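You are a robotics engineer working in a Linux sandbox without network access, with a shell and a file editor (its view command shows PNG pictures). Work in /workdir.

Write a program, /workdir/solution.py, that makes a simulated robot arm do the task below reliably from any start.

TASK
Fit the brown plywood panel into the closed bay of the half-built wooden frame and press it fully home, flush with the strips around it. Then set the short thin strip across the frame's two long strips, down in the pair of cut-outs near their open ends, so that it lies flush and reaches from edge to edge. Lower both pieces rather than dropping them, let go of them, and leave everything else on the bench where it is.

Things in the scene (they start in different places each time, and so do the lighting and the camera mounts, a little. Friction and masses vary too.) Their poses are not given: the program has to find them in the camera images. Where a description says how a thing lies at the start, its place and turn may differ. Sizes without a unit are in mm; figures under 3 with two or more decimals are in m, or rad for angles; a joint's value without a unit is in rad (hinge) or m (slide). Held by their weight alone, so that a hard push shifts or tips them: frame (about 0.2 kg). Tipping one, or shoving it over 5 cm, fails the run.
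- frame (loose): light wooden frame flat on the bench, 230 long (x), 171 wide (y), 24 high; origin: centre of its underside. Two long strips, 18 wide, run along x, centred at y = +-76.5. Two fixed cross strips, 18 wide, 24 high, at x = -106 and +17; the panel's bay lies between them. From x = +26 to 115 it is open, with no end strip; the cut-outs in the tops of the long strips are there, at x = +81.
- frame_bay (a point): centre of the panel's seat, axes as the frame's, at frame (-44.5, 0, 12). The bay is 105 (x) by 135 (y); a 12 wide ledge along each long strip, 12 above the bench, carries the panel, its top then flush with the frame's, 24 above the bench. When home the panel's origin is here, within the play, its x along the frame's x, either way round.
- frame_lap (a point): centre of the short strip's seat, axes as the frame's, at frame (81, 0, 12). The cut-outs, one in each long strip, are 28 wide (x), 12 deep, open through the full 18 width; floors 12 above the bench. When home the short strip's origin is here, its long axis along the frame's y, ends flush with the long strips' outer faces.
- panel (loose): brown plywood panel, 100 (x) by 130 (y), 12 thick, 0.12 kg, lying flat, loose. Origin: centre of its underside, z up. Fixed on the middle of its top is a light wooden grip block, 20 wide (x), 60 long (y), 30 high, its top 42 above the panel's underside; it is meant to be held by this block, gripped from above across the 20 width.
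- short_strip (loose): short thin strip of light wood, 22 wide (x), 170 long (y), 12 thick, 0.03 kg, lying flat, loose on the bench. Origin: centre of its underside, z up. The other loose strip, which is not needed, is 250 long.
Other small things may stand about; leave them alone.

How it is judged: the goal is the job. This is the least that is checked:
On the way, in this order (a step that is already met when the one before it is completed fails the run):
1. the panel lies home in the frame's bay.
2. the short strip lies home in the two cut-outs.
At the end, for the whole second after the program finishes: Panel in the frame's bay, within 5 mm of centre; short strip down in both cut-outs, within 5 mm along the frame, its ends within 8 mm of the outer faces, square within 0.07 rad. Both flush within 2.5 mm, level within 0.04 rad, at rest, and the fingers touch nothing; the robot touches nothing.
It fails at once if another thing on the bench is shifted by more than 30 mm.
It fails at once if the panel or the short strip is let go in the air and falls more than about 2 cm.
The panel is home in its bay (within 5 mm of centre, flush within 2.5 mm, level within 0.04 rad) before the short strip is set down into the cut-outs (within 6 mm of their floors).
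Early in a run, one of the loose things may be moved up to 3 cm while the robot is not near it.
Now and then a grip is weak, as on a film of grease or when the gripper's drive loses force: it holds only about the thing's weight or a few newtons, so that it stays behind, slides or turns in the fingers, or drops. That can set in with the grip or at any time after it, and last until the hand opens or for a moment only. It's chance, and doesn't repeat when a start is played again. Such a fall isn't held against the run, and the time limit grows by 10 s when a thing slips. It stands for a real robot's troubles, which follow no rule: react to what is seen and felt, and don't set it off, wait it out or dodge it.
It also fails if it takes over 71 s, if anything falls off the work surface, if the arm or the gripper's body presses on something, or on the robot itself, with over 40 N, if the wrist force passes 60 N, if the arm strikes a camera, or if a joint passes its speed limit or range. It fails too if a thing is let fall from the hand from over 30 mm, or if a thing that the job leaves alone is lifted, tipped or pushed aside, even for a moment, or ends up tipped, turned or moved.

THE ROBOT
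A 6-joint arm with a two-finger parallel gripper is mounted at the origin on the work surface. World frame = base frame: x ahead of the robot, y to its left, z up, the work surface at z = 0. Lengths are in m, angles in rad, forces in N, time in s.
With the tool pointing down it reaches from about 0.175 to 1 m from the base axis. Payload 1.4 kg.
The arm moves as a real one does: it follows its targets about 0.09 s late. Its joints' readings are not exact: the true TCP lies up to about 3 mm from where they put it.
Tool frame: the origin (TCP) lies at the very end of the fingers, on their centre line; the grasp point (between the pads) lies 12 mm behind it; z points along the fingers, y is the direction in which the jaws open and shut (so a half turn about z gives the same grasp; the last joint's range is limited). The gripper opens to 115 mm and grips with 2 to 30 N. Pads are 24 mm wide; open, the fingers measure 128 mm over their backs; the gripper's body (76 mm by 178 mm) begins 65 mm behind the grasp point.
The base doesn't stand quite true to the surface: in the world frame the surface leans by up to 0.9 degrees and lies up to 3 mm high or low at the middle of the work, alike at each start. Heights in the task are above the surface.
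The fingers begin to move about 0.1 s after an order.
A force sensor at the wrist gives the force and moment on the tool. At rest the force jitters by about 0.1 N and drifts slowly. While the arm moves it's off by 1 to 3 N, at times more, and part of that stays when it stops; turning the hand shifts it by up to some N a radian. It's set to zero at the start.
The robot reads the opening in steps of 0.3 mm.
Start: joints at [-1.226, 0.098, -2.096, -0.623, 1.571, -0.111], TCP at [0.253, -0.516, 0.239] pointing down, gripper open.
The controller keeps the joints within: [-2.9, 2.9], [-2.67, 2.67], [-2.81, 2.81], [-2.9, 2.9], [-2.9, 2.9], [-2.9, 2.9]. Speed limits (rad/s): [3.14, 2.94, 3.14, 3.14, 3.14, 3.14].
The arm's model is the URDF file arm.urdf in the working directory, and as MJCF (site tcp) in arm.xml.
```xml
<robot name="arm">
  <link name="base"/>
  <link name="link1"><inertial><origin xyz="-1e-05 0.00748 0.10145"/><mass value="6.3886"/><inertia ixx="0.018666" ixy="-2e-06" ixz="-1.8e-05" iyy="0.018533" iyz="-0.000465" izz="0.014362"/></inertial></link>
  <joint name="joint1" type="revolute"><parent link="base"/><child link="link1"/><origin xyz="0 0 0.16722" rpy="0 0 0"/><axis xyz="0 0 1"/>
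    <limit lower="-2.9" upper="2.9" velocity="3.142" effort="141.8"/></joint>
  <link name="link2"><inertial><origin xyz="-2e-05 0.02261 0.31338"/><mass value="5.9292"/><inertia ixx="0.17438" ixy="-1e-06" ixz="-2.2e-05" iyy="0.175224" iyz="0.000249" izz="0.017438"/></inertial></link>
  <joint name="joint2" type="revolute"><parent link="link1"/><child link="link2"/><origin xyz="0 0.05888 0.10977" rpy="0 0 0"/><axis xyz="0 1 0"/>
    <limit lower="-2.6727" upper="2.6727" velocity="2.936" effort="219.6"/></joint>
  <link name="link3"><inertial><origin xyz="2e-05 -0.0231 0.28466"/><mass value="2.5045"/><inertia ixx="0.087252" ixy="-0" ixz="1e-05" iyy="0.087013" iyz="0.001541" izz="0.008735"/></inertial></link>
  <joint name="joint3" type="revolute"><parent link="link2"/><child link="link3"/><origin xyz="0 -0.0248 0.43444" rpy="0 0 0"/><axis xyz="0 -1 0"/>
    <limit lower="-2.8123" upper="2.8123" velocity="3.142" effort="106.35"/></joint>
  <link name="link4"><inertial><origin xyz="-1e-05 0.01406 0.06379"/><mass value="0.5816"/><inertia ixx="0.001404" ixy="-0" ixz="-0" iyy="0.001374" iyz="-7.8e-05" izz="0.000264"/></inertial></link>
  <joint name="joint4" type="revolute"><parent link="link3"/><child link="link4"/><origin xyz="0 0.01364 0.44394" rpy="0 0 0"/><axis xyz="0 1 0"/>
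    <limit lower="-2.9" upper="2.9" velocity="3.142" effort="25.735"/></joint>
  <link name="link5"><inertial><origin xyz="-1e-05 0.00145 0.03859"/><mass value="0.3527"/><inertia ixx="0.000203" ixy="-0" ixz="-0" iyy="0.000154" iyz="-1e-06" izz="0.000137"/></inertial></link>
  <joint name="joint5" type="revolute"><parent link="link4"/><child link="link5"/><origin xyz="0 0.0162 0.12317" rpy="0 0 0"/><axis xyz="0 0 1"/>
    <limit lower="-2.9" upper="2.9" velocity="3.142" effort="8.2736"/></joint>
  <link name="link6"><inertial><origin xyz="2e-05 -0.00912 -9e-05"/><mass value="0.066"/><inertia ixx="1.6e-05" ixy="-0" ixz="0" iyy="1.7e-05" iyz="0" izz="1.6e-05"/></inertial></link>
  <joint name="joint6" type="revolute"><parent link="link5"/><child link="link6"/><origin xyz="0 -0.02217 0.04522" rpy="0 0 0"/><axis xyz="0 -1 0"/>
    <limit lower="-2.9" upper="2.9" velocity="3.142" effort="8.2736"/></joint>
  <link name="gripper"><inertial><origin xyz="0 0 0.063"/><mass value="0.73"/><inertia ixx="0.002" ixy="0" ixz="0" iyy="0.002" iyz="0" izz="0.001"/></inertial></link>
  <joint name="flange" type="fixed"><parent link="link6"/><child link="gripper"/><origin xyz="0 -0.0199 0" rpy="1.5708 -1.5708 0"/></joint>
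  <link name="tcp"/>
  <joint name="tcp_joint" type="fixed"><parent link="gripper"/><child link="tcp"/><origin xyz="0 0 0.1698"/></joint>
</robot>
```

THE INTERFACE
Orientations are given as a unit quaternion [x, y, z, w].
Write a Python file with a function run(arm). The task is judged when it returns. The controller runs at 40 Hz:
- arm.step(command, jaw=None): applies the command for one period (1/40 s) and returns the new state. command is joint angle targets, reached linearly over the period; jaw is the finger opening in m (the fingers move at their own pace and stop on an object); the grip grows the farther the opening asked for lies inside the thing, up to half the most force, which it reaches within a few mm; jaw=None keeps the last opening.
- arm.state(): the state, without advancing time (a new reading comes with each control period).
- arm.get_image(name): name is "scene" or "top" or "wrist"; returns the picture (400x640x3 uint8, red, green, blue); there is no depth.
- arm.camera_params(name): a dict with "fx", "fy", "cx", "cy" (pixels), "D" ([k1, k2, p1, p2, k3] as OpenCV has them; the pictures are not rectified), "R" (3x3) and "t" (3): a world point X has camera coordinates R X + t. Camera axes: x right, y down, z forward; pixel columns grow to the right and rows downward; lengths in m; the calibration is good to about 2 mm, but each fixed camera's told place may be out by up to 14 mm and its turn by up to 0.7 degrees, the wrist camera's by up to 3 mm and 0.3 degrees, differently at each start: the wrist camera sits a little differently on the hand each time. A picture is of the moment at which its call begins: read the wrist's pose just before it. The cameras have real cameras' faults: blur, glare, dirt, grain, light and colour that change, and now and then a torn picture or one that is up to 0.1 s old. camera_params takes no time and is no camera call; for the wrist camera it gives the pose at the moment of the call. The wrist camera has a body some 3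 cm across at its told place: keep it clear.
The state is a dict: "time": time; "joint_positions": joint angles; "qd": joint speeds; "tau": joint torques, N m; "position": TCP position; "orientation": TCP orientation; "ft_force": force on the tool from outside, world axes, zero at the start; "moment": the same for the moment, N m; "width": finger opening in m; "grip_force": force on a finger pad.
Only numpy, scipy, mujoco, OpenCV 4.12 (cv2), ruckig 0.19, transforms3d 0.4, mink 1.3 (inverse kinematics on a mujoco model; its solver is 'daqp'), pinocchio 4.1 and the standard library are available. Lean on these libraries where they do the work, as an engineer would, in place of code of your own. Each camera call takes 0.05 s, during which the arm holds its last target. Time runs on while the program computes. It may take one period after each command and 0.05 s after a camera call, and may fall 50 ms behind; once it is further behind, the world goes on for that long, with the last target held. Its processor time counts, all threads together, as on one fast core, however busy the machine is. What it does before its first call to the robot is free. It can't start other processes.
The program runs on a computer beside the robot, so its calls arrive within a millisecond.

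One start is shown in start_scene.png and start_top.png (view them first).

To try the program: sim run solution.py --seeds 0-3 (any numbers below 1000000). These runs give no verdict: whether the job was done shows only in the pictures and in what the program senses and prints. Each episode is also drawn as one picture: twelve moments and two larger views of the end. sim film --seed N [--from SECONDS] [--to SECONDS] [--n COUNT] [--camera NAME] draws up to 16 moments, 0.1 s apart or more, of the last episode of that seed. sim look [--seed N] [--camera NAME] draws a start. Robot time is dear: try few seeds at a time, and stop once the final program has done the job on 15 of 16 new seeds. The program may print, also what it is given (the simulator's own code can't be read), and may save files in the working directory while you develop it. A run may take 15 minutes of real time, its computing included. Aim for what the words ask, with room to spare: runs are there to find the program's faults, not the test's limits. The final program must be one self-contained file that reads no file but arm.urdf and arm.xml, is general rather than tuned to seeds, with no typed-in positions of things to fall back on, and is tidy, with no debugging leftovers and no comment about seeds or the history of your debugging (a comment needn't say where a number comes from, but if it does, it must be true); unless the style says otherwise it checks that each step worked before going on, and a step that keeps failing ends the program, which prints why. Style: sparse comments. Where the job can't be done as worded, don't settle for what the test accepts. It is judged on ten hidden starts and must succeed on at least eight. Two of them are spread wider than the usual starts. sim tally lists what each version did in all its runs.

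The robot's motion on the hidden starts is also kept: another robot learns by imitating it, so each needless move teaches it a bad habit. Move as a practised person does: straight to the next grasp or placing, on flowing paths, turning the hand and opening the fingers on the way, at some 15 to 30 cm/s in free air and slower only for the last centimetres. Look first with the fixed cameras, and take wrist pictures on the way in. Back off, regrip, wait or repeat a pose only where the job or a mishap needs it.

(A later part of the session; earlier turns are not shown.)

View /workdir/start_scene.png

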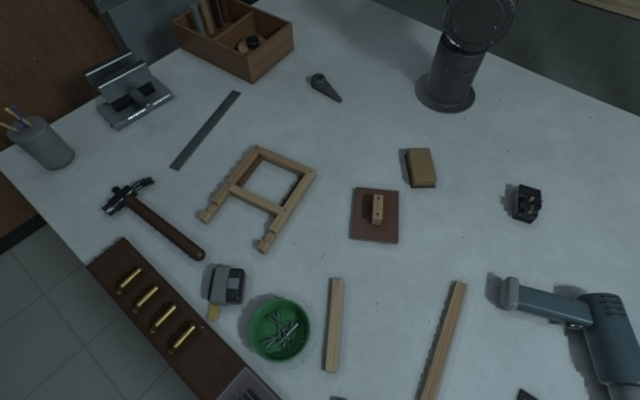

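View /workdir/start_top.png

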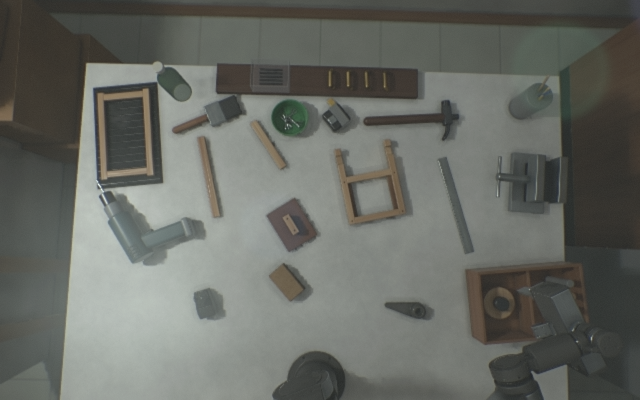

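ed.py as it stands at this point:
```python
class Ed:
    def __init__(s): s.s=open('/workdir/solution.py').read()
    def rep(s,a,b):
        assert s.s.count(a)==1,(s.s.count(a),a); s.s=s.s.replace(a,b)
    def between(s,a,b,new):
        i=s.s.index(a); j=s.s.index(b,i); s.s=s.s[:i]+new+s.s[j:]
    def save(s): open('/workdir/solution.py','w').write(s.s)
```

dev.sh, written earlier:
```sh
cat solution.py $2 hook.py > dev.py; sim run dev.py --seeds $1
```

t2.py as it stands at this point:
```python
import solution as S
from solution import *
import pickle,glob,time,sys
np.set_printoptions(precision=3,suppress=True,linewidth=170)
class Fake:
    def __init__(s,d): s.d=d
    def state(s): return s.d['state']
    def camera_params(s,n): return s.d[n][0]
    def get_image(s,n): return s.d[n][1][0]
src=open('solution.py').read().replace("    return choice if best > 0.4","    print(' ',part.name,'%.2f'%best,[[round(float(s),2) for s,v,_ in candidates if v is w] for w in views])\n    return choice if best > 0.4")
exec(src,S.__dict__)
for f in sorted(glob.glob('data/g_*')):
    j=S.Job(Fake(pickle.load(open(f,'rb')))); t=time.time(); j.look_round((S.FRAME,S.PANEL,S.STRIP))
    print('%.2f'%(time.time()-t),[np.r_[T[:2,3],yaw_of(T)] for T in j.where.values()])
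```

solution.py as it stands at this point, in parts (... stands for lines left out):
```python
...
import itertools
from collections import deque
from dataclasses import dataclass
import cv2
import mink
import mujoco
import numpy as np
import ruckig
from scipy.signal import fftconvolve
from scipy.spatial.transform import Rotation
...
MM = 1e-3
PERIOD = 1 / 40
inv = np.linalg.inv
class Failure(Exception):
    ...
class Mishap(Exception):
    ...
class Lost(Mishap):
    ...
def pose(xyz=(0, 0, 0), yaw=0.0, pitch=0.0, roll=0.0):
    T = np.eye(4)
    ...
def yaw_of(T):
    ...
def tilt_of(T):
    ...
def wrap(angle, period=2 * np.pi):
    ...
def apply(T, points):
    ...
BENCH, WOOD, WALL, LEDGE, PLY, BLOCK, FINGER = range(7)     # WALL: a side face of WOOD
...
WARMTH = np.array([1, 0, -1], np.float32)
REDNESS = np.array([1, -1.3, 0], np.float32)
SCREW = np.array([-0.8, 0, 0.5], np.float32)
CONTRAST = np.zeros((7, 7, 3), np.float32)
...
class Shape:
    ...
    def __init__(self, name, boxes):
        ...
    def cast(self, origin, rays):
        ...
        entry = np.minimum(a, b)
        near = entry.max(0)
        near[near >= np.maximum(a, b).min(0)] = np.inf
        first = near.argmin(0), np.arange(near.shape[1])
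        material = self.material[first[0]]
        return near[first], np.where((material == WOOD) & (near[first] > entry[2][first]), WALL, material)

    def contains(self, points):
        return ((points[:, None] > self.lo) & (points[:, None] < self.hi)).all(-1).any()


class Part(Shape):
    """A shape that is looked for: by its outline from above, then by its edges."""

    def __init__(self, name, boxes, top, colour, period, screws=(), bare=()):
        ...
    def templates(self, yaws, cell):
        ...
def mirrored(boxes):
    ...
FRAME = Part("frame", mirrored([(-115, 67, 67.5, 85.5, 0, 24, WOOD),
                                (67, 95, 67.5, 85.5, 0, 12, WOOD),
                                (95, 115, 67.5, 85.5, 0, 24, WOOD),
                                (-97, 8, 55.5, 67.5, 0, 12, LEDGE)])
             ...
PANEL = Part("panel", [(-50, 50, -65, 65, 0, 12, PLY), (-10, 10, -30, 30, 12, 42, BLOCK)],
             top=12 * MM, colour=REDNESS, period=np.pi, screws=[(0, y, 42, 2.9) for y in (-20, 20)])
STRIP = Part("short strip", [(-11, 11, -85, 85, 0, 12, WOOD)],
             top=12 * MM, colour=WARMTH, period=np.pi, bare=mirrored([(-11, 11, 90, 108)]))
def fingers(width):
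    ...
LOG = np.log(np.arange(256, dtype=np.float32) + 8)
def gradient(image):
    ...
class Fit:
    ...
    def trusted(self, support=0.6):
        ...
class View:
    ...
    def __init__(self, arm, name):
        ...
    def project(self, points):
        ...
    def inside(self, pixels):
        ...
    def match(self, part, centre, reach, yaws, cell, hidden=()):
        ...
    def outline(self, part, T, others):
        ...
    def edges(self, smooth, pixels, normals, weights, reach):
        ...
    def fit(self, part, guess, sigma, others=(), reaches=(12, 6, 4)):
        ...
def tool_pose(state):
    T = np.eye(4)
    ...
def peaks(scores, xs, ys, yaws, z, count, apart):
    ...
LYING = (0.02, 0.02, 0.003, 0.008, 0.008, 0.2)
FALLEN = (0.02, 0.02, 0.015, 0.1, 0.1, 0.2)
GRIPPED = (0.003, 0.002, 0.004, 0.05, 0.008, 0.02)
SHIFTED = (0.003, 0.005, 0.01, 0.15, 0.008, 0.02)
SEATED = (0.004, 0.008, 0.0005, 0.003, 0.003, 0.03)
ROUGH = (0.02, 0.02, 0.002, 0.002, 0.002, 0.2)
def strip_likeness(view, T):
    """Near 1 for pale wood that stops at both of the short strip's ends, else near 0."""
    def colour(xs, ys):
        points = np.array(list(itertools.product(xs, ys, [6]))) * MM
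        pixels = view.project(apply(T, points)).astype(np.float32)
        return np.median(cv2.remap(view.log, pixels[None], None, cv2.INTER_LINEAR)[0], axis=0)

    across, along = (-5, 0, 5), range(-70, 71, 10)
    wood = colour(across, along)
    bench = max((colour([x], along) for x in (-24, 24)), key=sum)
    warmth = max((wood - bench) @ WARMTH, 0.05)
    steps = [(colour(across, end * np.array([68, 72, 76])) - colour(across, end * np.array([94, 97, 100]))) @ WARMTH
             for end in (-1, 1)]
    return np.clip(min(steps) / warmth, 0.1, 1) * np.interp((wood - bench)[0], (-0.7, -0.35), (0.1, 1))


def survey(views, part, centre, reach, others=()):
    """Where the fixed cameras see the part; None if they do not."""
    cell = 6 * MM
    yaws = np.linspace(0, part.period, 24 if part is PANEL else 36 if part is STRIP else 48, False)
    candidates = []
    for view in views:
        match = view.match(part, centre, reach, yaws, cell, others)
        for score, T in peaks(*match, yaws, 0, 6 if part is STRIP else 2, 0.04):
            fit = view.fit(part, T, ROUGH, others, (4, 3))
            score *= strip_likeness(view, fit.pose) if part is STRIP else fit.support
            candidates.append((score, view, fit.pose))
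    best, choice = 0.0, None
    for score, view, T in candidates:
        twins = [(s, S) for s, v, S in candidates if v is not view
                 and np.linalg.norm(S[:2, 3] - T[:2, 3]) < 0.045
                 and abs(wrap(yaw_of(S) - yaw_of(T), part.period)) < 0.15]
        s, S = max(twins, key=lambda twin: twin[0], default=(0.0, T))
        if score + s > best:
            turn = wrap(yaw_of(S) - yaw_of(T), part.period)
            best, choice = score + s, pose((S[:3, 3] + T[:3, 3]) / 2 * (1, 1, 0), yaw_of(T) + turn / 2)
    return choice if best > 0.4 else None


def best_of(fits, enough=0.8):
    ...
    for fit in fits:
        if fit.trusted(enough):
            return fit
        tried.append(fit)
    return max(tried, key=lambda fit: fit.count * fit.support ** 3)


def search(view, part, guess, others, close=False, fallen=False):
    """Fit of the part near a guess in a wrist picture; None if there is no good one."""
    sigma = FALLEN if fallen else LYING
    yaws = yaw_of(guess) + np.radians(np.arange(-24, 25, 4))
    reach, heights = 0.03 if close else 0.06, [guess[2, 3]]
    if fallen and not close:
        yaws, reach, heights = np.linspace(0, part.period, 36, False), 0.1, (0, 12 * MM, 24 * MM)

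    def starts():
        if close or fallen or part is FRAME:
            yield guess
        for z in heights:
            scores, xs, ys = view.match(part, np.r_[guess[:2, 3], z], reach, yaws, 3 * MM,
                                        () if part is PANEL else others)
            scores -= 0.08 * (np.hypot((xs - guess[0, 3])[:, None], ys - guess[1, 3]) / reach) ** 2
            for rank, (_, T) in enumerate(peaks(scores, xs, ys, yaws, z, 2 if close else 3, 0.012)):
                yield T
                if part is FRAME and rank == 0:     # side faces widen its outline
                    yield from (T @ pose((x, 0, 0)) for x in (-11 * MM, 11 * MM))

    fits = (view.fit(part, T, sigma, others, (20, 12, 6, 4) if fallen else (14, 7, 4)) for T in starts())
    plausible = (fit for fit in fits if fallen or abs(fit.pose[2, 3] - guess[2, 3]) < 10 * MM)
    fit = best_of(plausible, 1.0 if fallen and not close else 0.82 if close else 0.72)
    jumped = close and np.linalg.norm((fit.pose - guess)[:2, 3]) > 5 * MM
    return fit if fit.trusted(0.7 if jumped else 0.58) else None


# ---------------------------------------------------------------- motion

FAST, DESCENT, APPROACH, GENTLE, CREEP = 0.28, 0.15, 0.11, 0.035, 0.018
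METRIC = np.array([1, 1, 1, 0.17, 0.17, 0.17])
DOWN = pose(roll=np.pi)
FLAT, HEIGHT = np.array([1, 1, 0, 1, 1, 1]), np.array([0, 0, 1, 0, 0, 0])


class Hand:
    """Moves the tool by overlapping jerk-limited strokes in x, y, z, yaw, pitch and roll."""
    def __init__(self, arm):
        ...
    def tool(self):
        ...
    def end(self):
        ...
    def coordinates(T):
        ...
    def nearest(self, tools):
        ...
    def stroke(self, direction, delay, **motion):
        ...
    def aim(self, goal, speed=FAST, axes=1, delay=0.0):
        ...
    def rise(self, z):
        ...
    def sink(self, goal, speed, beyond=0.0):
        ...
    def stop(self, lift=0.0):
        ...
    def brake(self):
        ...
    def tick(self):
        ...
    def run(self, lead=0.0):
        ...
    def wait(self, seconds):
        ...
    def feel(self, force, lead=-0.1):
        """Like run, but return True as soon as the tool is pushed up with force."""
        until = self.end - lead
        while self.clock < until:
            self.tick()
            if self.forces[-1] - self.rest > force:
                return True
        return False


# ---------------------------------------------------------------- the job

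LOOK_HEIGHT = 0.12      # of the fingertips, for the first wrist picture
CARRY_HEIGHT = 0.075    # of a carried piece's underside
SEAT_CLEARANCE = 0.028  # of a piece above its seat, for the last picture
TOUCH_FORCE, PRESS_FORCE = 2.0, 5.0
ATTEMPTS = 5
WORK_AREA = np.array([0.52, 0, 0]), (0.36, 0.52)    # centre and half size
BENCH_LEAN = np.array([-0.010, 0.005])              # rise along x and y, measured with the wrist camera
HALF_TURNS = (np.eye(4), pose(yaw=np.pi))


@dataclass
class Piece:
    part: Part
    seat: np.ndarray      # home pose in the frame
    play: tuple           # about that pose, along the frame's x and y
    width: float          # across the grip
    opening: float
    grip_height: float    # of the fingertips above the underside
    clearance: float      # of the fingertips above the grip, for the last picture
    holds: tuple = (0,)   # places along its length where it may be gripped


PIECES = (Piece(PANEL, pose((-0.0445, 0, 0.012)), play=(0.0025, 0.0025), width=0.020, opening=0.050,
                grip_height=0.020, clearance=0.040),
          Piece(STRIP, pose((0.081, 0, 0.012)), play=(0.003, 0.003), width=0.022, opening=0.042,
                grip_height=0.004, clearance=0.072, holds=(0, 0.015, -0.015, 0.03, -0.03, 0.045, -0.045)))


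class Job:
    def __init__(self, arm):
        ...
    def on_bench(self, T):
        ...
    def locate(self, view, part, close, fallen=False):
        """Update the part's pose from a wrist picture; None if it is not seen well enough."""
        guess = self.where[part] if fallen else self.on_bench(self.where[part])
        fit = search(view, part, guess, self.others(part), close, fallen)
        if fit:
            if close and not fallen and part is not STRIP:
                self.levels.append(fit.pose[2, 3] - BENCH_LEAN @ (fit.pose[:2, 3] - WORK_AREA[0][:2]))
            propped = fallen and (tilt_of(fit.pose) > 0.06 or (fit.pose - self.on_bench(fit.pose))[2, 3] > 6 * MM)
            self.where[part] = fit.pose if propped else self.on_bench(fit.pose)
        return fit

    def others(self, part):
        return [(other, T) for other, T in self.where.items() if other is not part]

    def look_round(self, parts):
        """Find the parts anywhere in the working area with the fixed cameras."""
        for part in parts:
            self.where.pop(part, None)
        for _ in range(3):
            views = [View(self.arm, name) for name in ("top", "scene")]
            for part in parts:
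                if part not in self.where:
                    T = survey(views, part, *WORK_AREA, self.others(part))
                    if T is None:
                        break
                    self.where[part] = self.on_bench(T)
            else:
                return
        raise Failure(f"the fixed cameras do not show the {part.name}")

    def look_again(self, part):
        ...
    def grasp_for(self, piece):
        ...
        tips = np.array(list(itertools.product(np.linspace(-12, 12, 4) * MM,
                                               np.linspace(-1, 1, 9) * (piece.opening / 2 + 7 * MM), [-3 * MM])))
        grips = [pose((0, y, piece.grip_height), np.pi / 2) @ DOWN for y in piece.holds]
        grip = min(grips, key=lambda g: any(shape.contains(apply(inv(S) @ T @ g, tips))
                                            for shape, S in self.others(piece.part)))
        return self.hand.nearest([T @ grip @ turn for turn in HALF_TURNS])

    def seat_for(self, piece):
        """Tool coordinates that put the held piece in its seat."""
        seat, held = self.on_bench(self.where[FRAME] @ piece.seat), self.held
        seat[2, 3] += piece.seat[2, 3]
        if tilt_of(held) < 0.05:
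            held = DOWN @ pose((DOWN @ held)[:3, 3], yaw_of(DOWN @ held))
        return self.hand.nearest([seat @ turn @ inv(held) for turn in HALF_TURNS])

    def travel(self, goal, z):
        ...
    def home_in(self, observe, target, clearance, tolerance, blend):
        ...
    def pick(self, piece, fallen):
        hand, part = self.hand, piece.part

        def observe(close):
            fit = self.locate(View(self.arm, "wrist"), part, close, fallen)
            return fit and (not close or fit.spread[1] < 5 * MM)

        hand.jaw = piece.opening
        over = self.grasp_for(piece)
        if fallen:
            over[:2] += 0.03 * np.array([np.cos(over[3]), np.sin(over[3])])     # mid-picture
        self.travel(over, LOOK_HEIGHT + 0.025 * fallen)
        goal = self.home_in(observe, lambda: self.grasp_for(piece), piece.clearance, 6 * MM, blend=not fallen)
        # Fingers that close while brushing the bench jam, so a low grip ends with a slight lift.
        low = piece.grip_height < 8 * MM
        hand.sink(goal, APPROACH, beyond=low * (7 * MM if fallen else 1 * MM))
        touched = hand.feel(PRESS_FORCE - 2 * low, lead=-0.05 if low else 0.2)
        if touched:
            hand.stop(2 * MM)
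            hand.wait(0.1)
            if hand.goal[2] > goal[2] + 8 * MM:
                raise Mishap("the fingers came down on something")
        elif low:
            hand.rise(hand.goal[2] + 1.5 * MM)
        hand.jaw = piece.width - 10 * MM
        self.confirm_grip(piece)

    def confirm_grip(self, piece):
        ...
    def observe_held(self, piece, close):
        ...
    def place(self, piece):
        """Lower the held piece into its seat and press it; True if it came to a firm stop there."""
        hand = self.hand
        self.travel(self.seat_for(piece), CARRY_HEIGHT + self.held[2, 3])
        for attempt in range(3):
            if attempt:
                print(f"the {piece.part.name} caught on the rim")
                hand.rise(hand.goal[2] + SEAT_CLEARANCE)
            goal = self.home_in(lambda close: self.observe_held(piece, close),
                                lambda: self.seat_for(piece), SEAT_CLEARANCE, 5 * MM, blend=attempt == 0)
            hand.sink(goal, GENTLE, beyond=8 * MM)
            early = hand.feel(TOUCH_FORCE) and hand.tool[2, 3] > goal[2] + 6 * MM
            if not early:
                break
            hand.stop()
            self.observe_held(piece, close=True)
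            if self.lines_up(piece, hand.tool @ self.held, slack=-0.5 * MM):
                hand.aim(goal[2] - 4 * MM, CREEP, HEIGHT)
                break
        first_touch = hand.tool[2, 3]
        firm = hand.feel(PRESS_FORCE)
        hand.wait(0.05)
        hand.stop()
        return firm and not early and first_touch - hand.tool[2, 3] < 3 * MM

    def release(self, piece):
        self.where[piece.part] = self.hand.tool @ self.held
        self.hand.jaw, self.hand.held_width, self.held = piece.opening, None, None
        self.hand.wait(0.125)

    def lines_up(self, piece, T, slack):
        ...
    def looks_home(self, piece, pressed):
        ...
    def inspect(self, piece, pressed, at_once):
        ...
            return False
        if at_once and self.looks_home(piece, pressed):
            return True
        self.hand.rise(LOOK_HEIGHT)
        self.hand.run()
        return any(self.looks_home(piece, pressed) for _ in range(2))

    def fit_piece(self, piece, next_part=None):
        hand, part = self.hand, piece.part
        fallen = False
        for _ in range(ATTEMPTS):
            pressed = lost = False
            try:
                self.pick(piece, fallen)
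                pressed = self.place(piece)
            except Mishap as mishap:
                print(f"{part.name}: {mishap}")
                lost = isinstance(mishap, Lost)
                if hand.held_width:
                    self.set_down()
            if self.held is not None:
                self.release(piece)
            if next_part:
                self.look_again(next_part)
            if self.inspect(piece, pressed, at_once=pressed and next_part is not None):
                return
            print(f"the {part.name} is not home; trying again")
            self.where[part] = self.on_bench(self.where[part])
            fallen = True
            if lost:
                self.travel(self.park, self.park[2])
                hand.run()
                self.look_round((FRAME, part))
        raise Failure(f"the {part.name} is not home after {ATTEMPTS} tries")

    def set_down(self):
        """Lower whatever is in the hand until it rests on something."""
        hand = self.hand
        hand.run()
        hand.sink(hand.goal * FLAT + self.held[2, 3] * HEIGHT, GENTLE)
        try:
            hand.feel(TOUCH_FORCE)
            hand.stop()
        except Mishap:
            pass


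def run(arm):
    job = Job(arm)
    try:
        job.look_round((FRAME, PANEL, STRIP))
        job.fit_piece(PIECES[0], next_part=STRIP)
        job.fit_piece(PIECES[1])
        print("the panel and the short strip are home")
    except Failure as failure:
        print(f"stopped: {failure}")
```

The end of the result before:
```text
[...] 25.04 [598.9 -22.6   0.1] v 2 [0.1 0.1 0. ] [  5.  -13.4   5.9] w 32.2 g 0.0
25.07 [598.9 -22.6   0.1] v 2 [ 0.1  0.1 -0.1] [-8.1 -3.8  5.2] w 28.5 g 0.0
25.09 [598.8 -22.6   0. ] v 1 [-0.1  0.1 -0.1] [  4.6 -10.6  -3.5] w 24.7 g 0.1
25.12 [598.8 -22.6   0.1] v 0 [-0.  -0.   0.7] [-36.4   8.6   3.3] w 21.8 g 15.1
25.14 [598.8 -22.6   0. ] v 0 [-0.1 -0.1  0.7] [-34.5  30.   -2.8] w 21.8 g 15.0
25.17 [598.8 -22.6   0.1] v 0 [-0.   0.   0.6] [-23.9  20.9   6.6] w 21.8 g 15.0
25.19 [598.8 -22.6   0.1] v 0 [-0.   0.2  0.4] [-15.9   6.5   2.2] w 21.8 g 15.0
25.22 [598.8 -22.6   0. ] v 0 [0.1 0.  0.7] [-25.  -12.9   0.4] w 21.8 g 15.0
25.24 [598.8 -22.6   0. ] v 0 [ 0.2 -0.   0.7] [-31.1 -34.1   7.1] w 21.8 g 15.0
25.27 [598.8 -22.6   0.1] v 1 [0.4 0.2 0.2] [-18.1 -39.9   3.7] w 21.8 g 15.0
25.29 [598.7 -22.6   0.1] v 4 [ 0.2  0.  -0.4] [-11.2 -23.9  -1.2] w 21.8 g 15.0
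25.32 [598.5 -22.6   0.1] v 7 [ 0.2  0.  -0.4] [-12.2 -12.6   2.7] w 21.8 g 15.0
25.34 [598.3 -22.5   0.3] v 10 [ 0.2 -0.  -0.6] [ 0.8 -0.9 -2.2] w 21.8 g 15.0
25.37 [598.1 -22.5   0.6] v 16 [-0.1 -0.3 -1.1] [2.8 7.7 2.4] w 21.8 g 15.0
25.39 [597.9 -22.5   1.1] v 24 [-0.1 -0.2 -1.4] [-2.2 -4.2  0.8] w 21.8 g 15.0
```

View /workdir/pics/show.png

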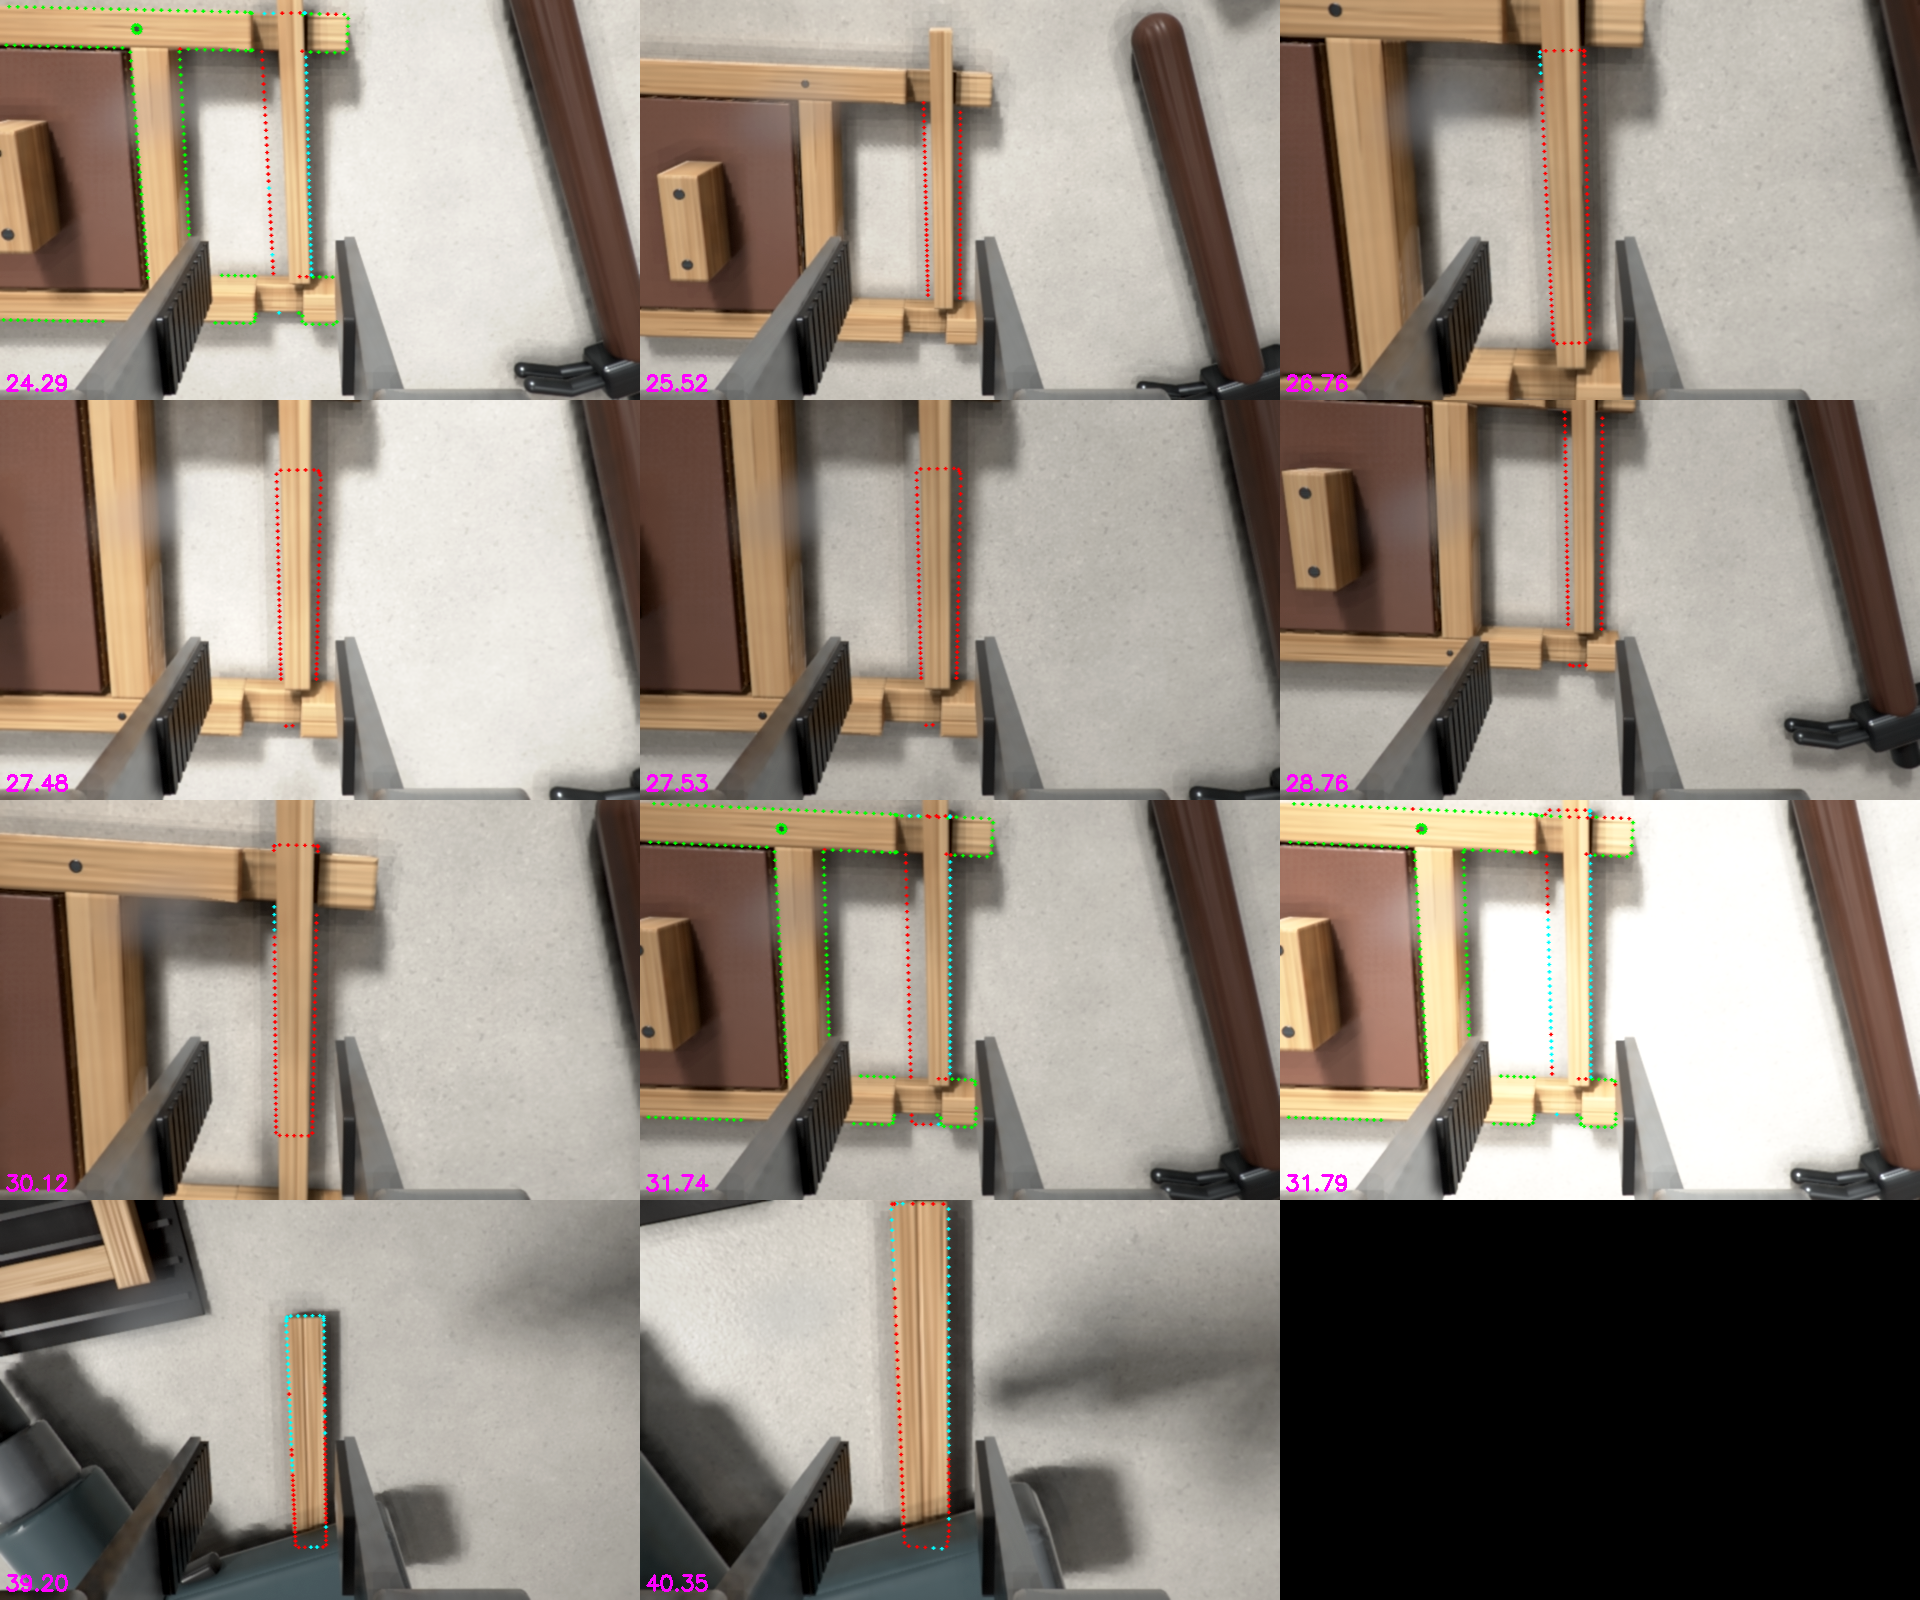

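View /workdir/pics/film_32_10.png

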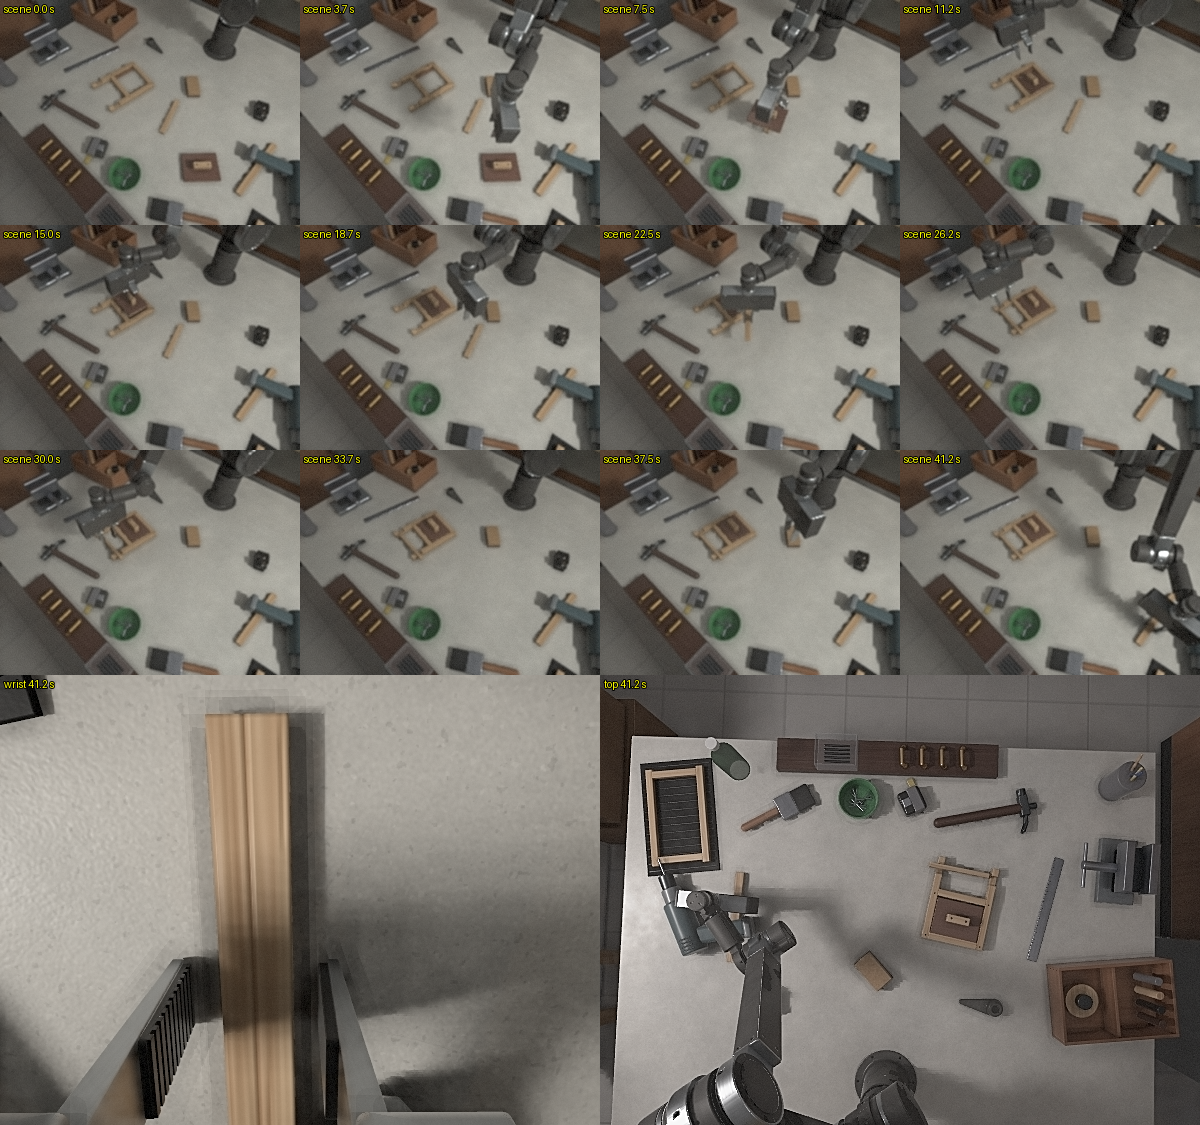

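```bash
cd /workdir; python - <<'E'
from ed import Ed
e=Ed(); rep=e.rep; between=e.between
rep('''    def contains(self, points):
        return ((points[:, None] > self.lo) & (points[:, None] < self.hi)).all(-1).any()
''','''    def top_under(self, points):
        """Height of the highest box that lies under any of the points."""
        over = (points[:, None, :2] > self.lo[:, :2]) & (points[:, None, :2] < self.hi[:, :2])
        return self.hi[over.all(-1).any(0), 2].max(initial=0)
''')
between("    steps = [(colour(across","def survey",'''    likeness = np.interp((wood - bench)[0], (-0.7, -0.35), (0.1, 1))
    for end in (-1, 1):
        inner, outer = (colour(across, end * np.array(ys)) - bench for ys in ((68, 72, 76), (94, 97, 100)))
        step = (inner @ WARMTH - abs(outer @ WARMTH)) / warmth
        likeness *= np.interp(step, (0, 0.8), (0.1, 1)) * np.interp(outer[0], (-1.0, -0.5), (0.3, 1))
    return likeness


''')
rep("def search(view, part, guess, others, close=False, fallen=False):","def search(view, part, guess, bench, others, close, fallen):")
rep("np.linspace(0, part.period, 36, False), 0.1, (0, 12 * MM, 24 * MM)","np.linspace(0, part.period, 36, False), 0.1, bench + np.array([0, 12, 24]) * MM")
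rep("if fallen or abs(fit.pose[2, 3] - guess[2, 3]) < 10 * MM)","if -0.01 < fit.pose[2, 3] - bench < (0.06 if fallen else 0.01))")
rep('''        guess = self.where[part] if fallen else self.on_bench(self.where[part])
        fit = search(view, part, guess, self.others(part), close, fallen)
''','''        flat = self.on_bench(self.where[part])
        fit = search(view, part, self.where[part] if fallen else flat, flat[2, 3], self.others(part), close, fallen)
''')
rep("(fit.pose - self.on_bench(fit.pose))[2, 3] > 6 * MM","fit.pose[2, 3] > flat[2, 3] + 6 * MM")
rep("0.17, 0.17, 0.17","0.19, 0.19, 0.19")
rep("0.035, 0.018","0.035, 0.016")
between("    def feel(","# ---------------------------------------------------------------- the job",'''    def feel(self, force, lead=-0.1, floor=-np.inf):
        """Like run, but end at height floor, or with True once the tool is pushed up with force."""
        until = self.end - lead
        while self.clock < until and self.state["position"][2] > floor:
            self.tick()
            if self.forces[-1] - self.rest > force:
                return True
        return False


''')
rep("TOUCH_FORCE, PRESS_FORCE =","FINGER_GAP = 0.0045     # kept between the fingertips and whatever is under them\nTOUCH_FORCE, PRESS_FORCE =")
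rep("grip_height=0.020, clearance=0.040","grip_height=0.021, clearance=0.040")
rep("grip_height=0.004, clearance=0.072","grip_height=0.0, clearance=0.072")
between("    def look_round(","    def seat_for(",'''    def look_round(self):
        """Find the three parts with the fixed cameras."""
        for _ in range(3):
            views = [View(self.arm, name) for name in FIXED_CAMERAS]
            for part in (FRAME, PANEL, STRIP):
                if part not in self.where:
                    T = survey(views, part, *WORK_AREA, self.others(part))
                    if T is None:
                        break
                    self.where[part] = self.on_bench(T)
            else:
                return
        raise Failure(f"the fixed cameras do not show the {part.name}")

    def look_again(self, part, reach):
        """Follow a part that may have moved, with the fixed cameras."""
        views = [View(self.arm, name) for name in FIXED_CAMERAS]
        T = survey(views, part, self.where[part][:3, 3], reach, self.others(part))
        if T is not None:
            self.where[part] = self.on_bench(T)

    def grasp_for(self, piece):
        """Tool coordinates for gripping the piece with the fingertips clear of what is under them."""
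        T = self.where[piece.part]
        if tilt_of(T) < (0.2 if piece.part is STRIP else 0.06):
            T = pose(T[:3, 3], yaw_of(T))
        across = np.linspace(-1, 1, 9) * (piece.opening / 2 + 8 * MM)
        tips = np.array(list(itertools.product(np.linspace(-14, 14, 4) * MM, across, [0])))
        options = []
        for y in piece.holds:
            grip = T @ pose((0, y, piece.grip_height), np.pi / 2) @ DOWN
            tops = [S[2, 3] + shape.top_under(apply(inv(S) @ grip, tips)) for shape, S in self.others(piece.part)
                    if np.linalg.norm((S - grip)[:2, 3]) < shape.radius + 0.04]
            lift = max(self.on_bench(grip)[2, 3], *tops, grip[2, 3] - FINGER_GAP) + FINGER_GAP - grip[2, 3]
            options.append((max(lift, 7 * MM), pose((0, 0, lift)) @ grip))
        grip = min(options, key=lambda option: option[0])[1]
        return self.hand.nearest([grip @ turn for turn in HALF_TURNS])

''')
rep('''            tops = [S[2, 3] + shape.top_under(apply(inv(S) @ grip, tips)) for shape, S in self.others(piece.part)
                    if np.linalg.norm((S - grip)[:2, 3]) < shape.radius + 0.04]
            lift = max(self.on_bench(grip)[2, 3], *tops, grip[2, 3] - FINGER_GAP) + FINGER_GAP - grip[2, 3]
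''','''            tops = [S[2, 3] + shape.top_under(apply(inv(S) @ grip, tips)) for shape, S in self.others(piece.part)]
            lift = max(max(self.on_bench(grip)[2, 3], *tops) + FINGER_GAP - grip[2, 3], 0)
''')
rep(".max(initial=0)",".max(initial=-np.inf)")
rep("HALF_TURNS =",'FIXED_CAMERAS = ("top", "scene")\nHALF_TURNS =')
rep("        low = piece.grip_height < 8 * MM\n        hand.sink(goal, APPROACH, beyond=low * (7 * MM if fallen else 1 * MM))","        low = piece.grip_height < FINGER_GAP\n        hand.sink(goal, APPROACH / 2 if fallen else APPROACH, beyond=low * MM)")
rep("beyond=8 * MM)","beyond=6 * MM)")
between("        first_touch =","    def release",'''        firm = hand.feel(PRESS_FORCE, floor=hand.tool[2, 3] - 2.5 * MM)
        hand.wait(0.05 * firm)
        hand.stop()
        return firm and not early

''')
rep("        self.hand.wait(0.125)\n\n    def lines_up","        self.hand.wait(0.15)\n\n    def lines_up")
between("    def fit_piece(","    def set_down",'''    def fit_piece(self, piece, last):
        hand, part = self.hand, piece.part
        searches = 0
        for attempt in range(ATTEMPTS):
            pressed = lost = False
            try:
                self.pick(piece, fallen=attempt > 0)
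                pressed = self.place(piece)
            except Mishap as mishap:
                print(f"{part.name}: {mishap}")
                lost = isinstance(mishap, Lost)
                if hand.held_width:
                    self.set_down()
            if self.held is not None:
                self.release(piece)
            hand.jaw = piece.opening
            if self.inspect(piece, pressed, at_once=pressed and not last):
                return
            print(f"the {part.name} is not home")
            self.where[part] = self.on_bench(self.where[part])
            if lost:
                searches += 1
                if searches > 2:
                    raise Failure(f"the {part.name} is not seen lying where it can be gripped")
                self.travel(self.park, self.park[2])
                hand.run()
                self.look_again(FRAME, 0.06)
                self.look_again(part, 0.15)
        raise Failure(f"the {part.name} is not home after {ATTEMPTS} tries")

''')
rep('''        job.look_round((FRAME, PANEL, STRIP))
        job.fit_piece(PIECES[0], next_part=STRIP)
        job.fit_piece(PIECES[1])
''','''        job.look_round()
        job.fit_piece(PIECES[0], last=False)
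        job.look_again(STRIP, 0.06)
        job.fit_piece(PIECES[1], last=True)
''')
e.save()
E
sed -i 's/j.look_round((S.FRAME,S.PANEL,S.STRIP))/j.look_round()/' t2.py; OMP_NUM_THREADS=1 OPENBLAS_NUM_THREADS=1 python t2.py | grep strip
(echo; echo "DIST=(0.11,0.13)"; cat inj.py) > inj1.py; bash dev.sh 10,15 inj1.py
(echo; echo "DIST=(1,0.06)"; cat inj.py) > inj1.py; bash dev.sh 16,17 inj1.py
```

```text
  short strip 1.27 [[0.63, 0.02, 0.0, 0.02, 0.0, 0.23], [0.64, 0.01, 0.0, 0.28, 0.05, 0.0]]
  short strip 1.30 [[0.64, 0.07, 0.05, 0.01, 0.01, 0.06], [0.66, 0.0, 0.06, 0.06, 0.01, 0.01]]
  short strip 1.36 [[0.69, 0.1, 0.04, 0.01, 0.04, 0.05], [0.67, 0.01, 0.07, 0.0, 0.05, 0.0]]
  short strip 1.35 [[0.68, 0.02, 0.06, 0.02, 0.0, 0.04], [0.67, 0.07, 0.01, 0.04, 0.0, 0.0]]
  short strip 1.36 [[0.68, 0.04, 0.0, 0.01, 0.03, 0.05], [0.68, 0.08, 0.06, 0.0, 0.0, 0.0]]
  short strip 1.36 [[0.69, 0.06, 0.0, 0.0, 0.05, 0.08], [0.67, 0.0, 0.06, 0.14, 0.0, 0.0]]
  short strip 1.37 [[0.7, 0.02, 0.06, 0.01, 0.03, 0.0], [0.67, 0.08, 0.05, 0.02, 0.0, 0.0]]
  short strip 1.35 [[0.68, 0.01, 0.06, 0.02, 0.06, 0.01], [0.67, 0.07, 0.08, 0.0, 0.0, 0.0]]
  short strip 1.41 [[0.69, 0.06, 0.12, 0.12, 0.08, 0.01], [0.72, 0.06, 0.06, 0.0, 0.0, 0.0]]
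  short strip 1.33 [[0.65, 0.0, 0.05, 0.05, 0.01, 0.03], [0.68, 0.06, 0.06, 0.0, 0.0, 0.01]]
  short strip 1.37 [[0.69, 0.01, 0.03, 0.01, 0.05, 0.02], [0.68, 0.02, 0.0, 0.0, 0.02, 0.0]]
  short strip 1.20 [[0.5, 0.14, 0.21, 0.05, 0.01, 0.03], [0.69, 0.06, 0.06, 0.0, 0.0, 0.0]]
seed 10: ran (32.12 s, 0.92 s of it while the program computed)
  peaks (forces smoothed over 0.04 s; joint_speed as a share of its limit): {'wrist_N': 9.5, 'joint_speed': 0.46}
  printed:
      INJECT t=8.0 panel
    panel: it slipped out of the fingers
    the panel is not home
      t=15.4 feel True z-goal 0.1 grip 15.0
      t=15.4 feel True z-goal 0.1 grip 15.0
      t=15.7 panel err [1.  0.1 0.1] yaw -0.003 True ['0.69', '0.74']
      INJECT t=21.6 short strip
    short strip: it slipped out of the fingers
    the short strip is not home
      t=29.2 feel True z-goal -0.8 grip 15.0
      t=29.4 feel False z-goal -3.4 grip 15.0
      t=30.8 short strip err [ 0.8 -0.1  0. ] yaw -0.010 True ['0.92', '0.96']
    the panel and the short strip are home
    data/r_1775585275.pkl
seed 15: ran (52.89 s, 7.57 s of it while the program computed)
  peaks (forces smoothed over 0.04 s; joint_speed as a share of its limit): {'wrist_N': 9.84, 'joint_speed': 0.36}
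  printed:
      INJECT t=6.4 panel
    panel: it slipped out of the fingers
    the panel is not home
    panel: the wrist camera gives no steady view
    the panel is not home
      t=21.6 feel True z-goal 0.2 grip 15.1
      t=21.6 feel True z-goal 0.2 grip 15.1
      t=21.9 panel err [ 1.2 -0.8 -0.1] yaw -0.004 True ['0.77', '0.70']
      INJECT t=28.4 short strip
    short strip: it slipped out of the fingers
    the short strip is not home
    short strip: the wrist camera gives no steady view
    the short strip is not home
    short strip: the wrist camera gives no steady view
    the short strip is not home
    short strip: the wrist camera gives no steady view
    the short strip is not home
    stopped: the short strip is not seen lying where it can be gripped
    data/r_1824364892.pkl
seed 10 drawn, picture: /workdir/pics/film_37_10.png
seed 15 drawn, picture: /workdir/pics/film_37_15.png
2 run
seed 16: ran (47.08 s, 3.45 s of it while the program computed)
  peaks (forces smoothed over 0.04 s; joint_speed as a share of its limit): {'wrist_N': 10.6, 'joint_speed': 0.5}
  printed:
      INJECT t=5.9 panel
      t=9.6 feel True z-goal 1.8 grip 15.0
      t=9.6 feel True z-goal 1.2 grip 15.1
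      t=9.8 panel err [ 0.7 -0.6  0.2] yaw 0.000 True ['0.97', '0.98']
      INJECT t=15.6 short strip
    short strip: it slipped out of the fingers
    the short strip is not home
    short strip: the wrist camera gives no steady view
    the short strip is not home
    short strip: the wrist camera gives no steady view
    the short strip is not home
    short strip: the wrist camera gives no steady view
    the short strip is not home
    stopped: the short strip is not seen lying where it can be gripped
    data/r_1906877699.pkl
seed 17: ran (49.08 s, 3.78 s of it while the program computed)
  peaks (forces smoothed over 0.04 s; joint_speed as a share of its limit): {'wrist_N': 2.24, 'joint_speed': 0.31}
  printed:
      INJECT t=6.0 panel
      t=9.7 feel True z-goal -0.2 grip 15.0
      t=9.9 feel False z-goal -3.1 grip 15.0
      t=11.2 panel err [-0.3  0.1  0. ] yaw -0.001 True ['0.86', '0.91']
      INJECT t=17.4 short strip
    short strip: it slipped out of the fingers
    the short strip is not home
    short strip: the wrist camera gives no steady view
    the short strip is not home
    short strip: the wrist camera gives no steady view
    the short strip is not home
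    short strip: the wrist camera gives no steady view
    the short strip is not home
    stopped: the short strip is not seen lying where it can be gripped
    data/r_1911918423.pkl
seed 16 drawn, picture: /workdir/pics/film_39_16.png
seed 17 drawn, picture: /workdir/pics/film_39_17.png
2 run
```

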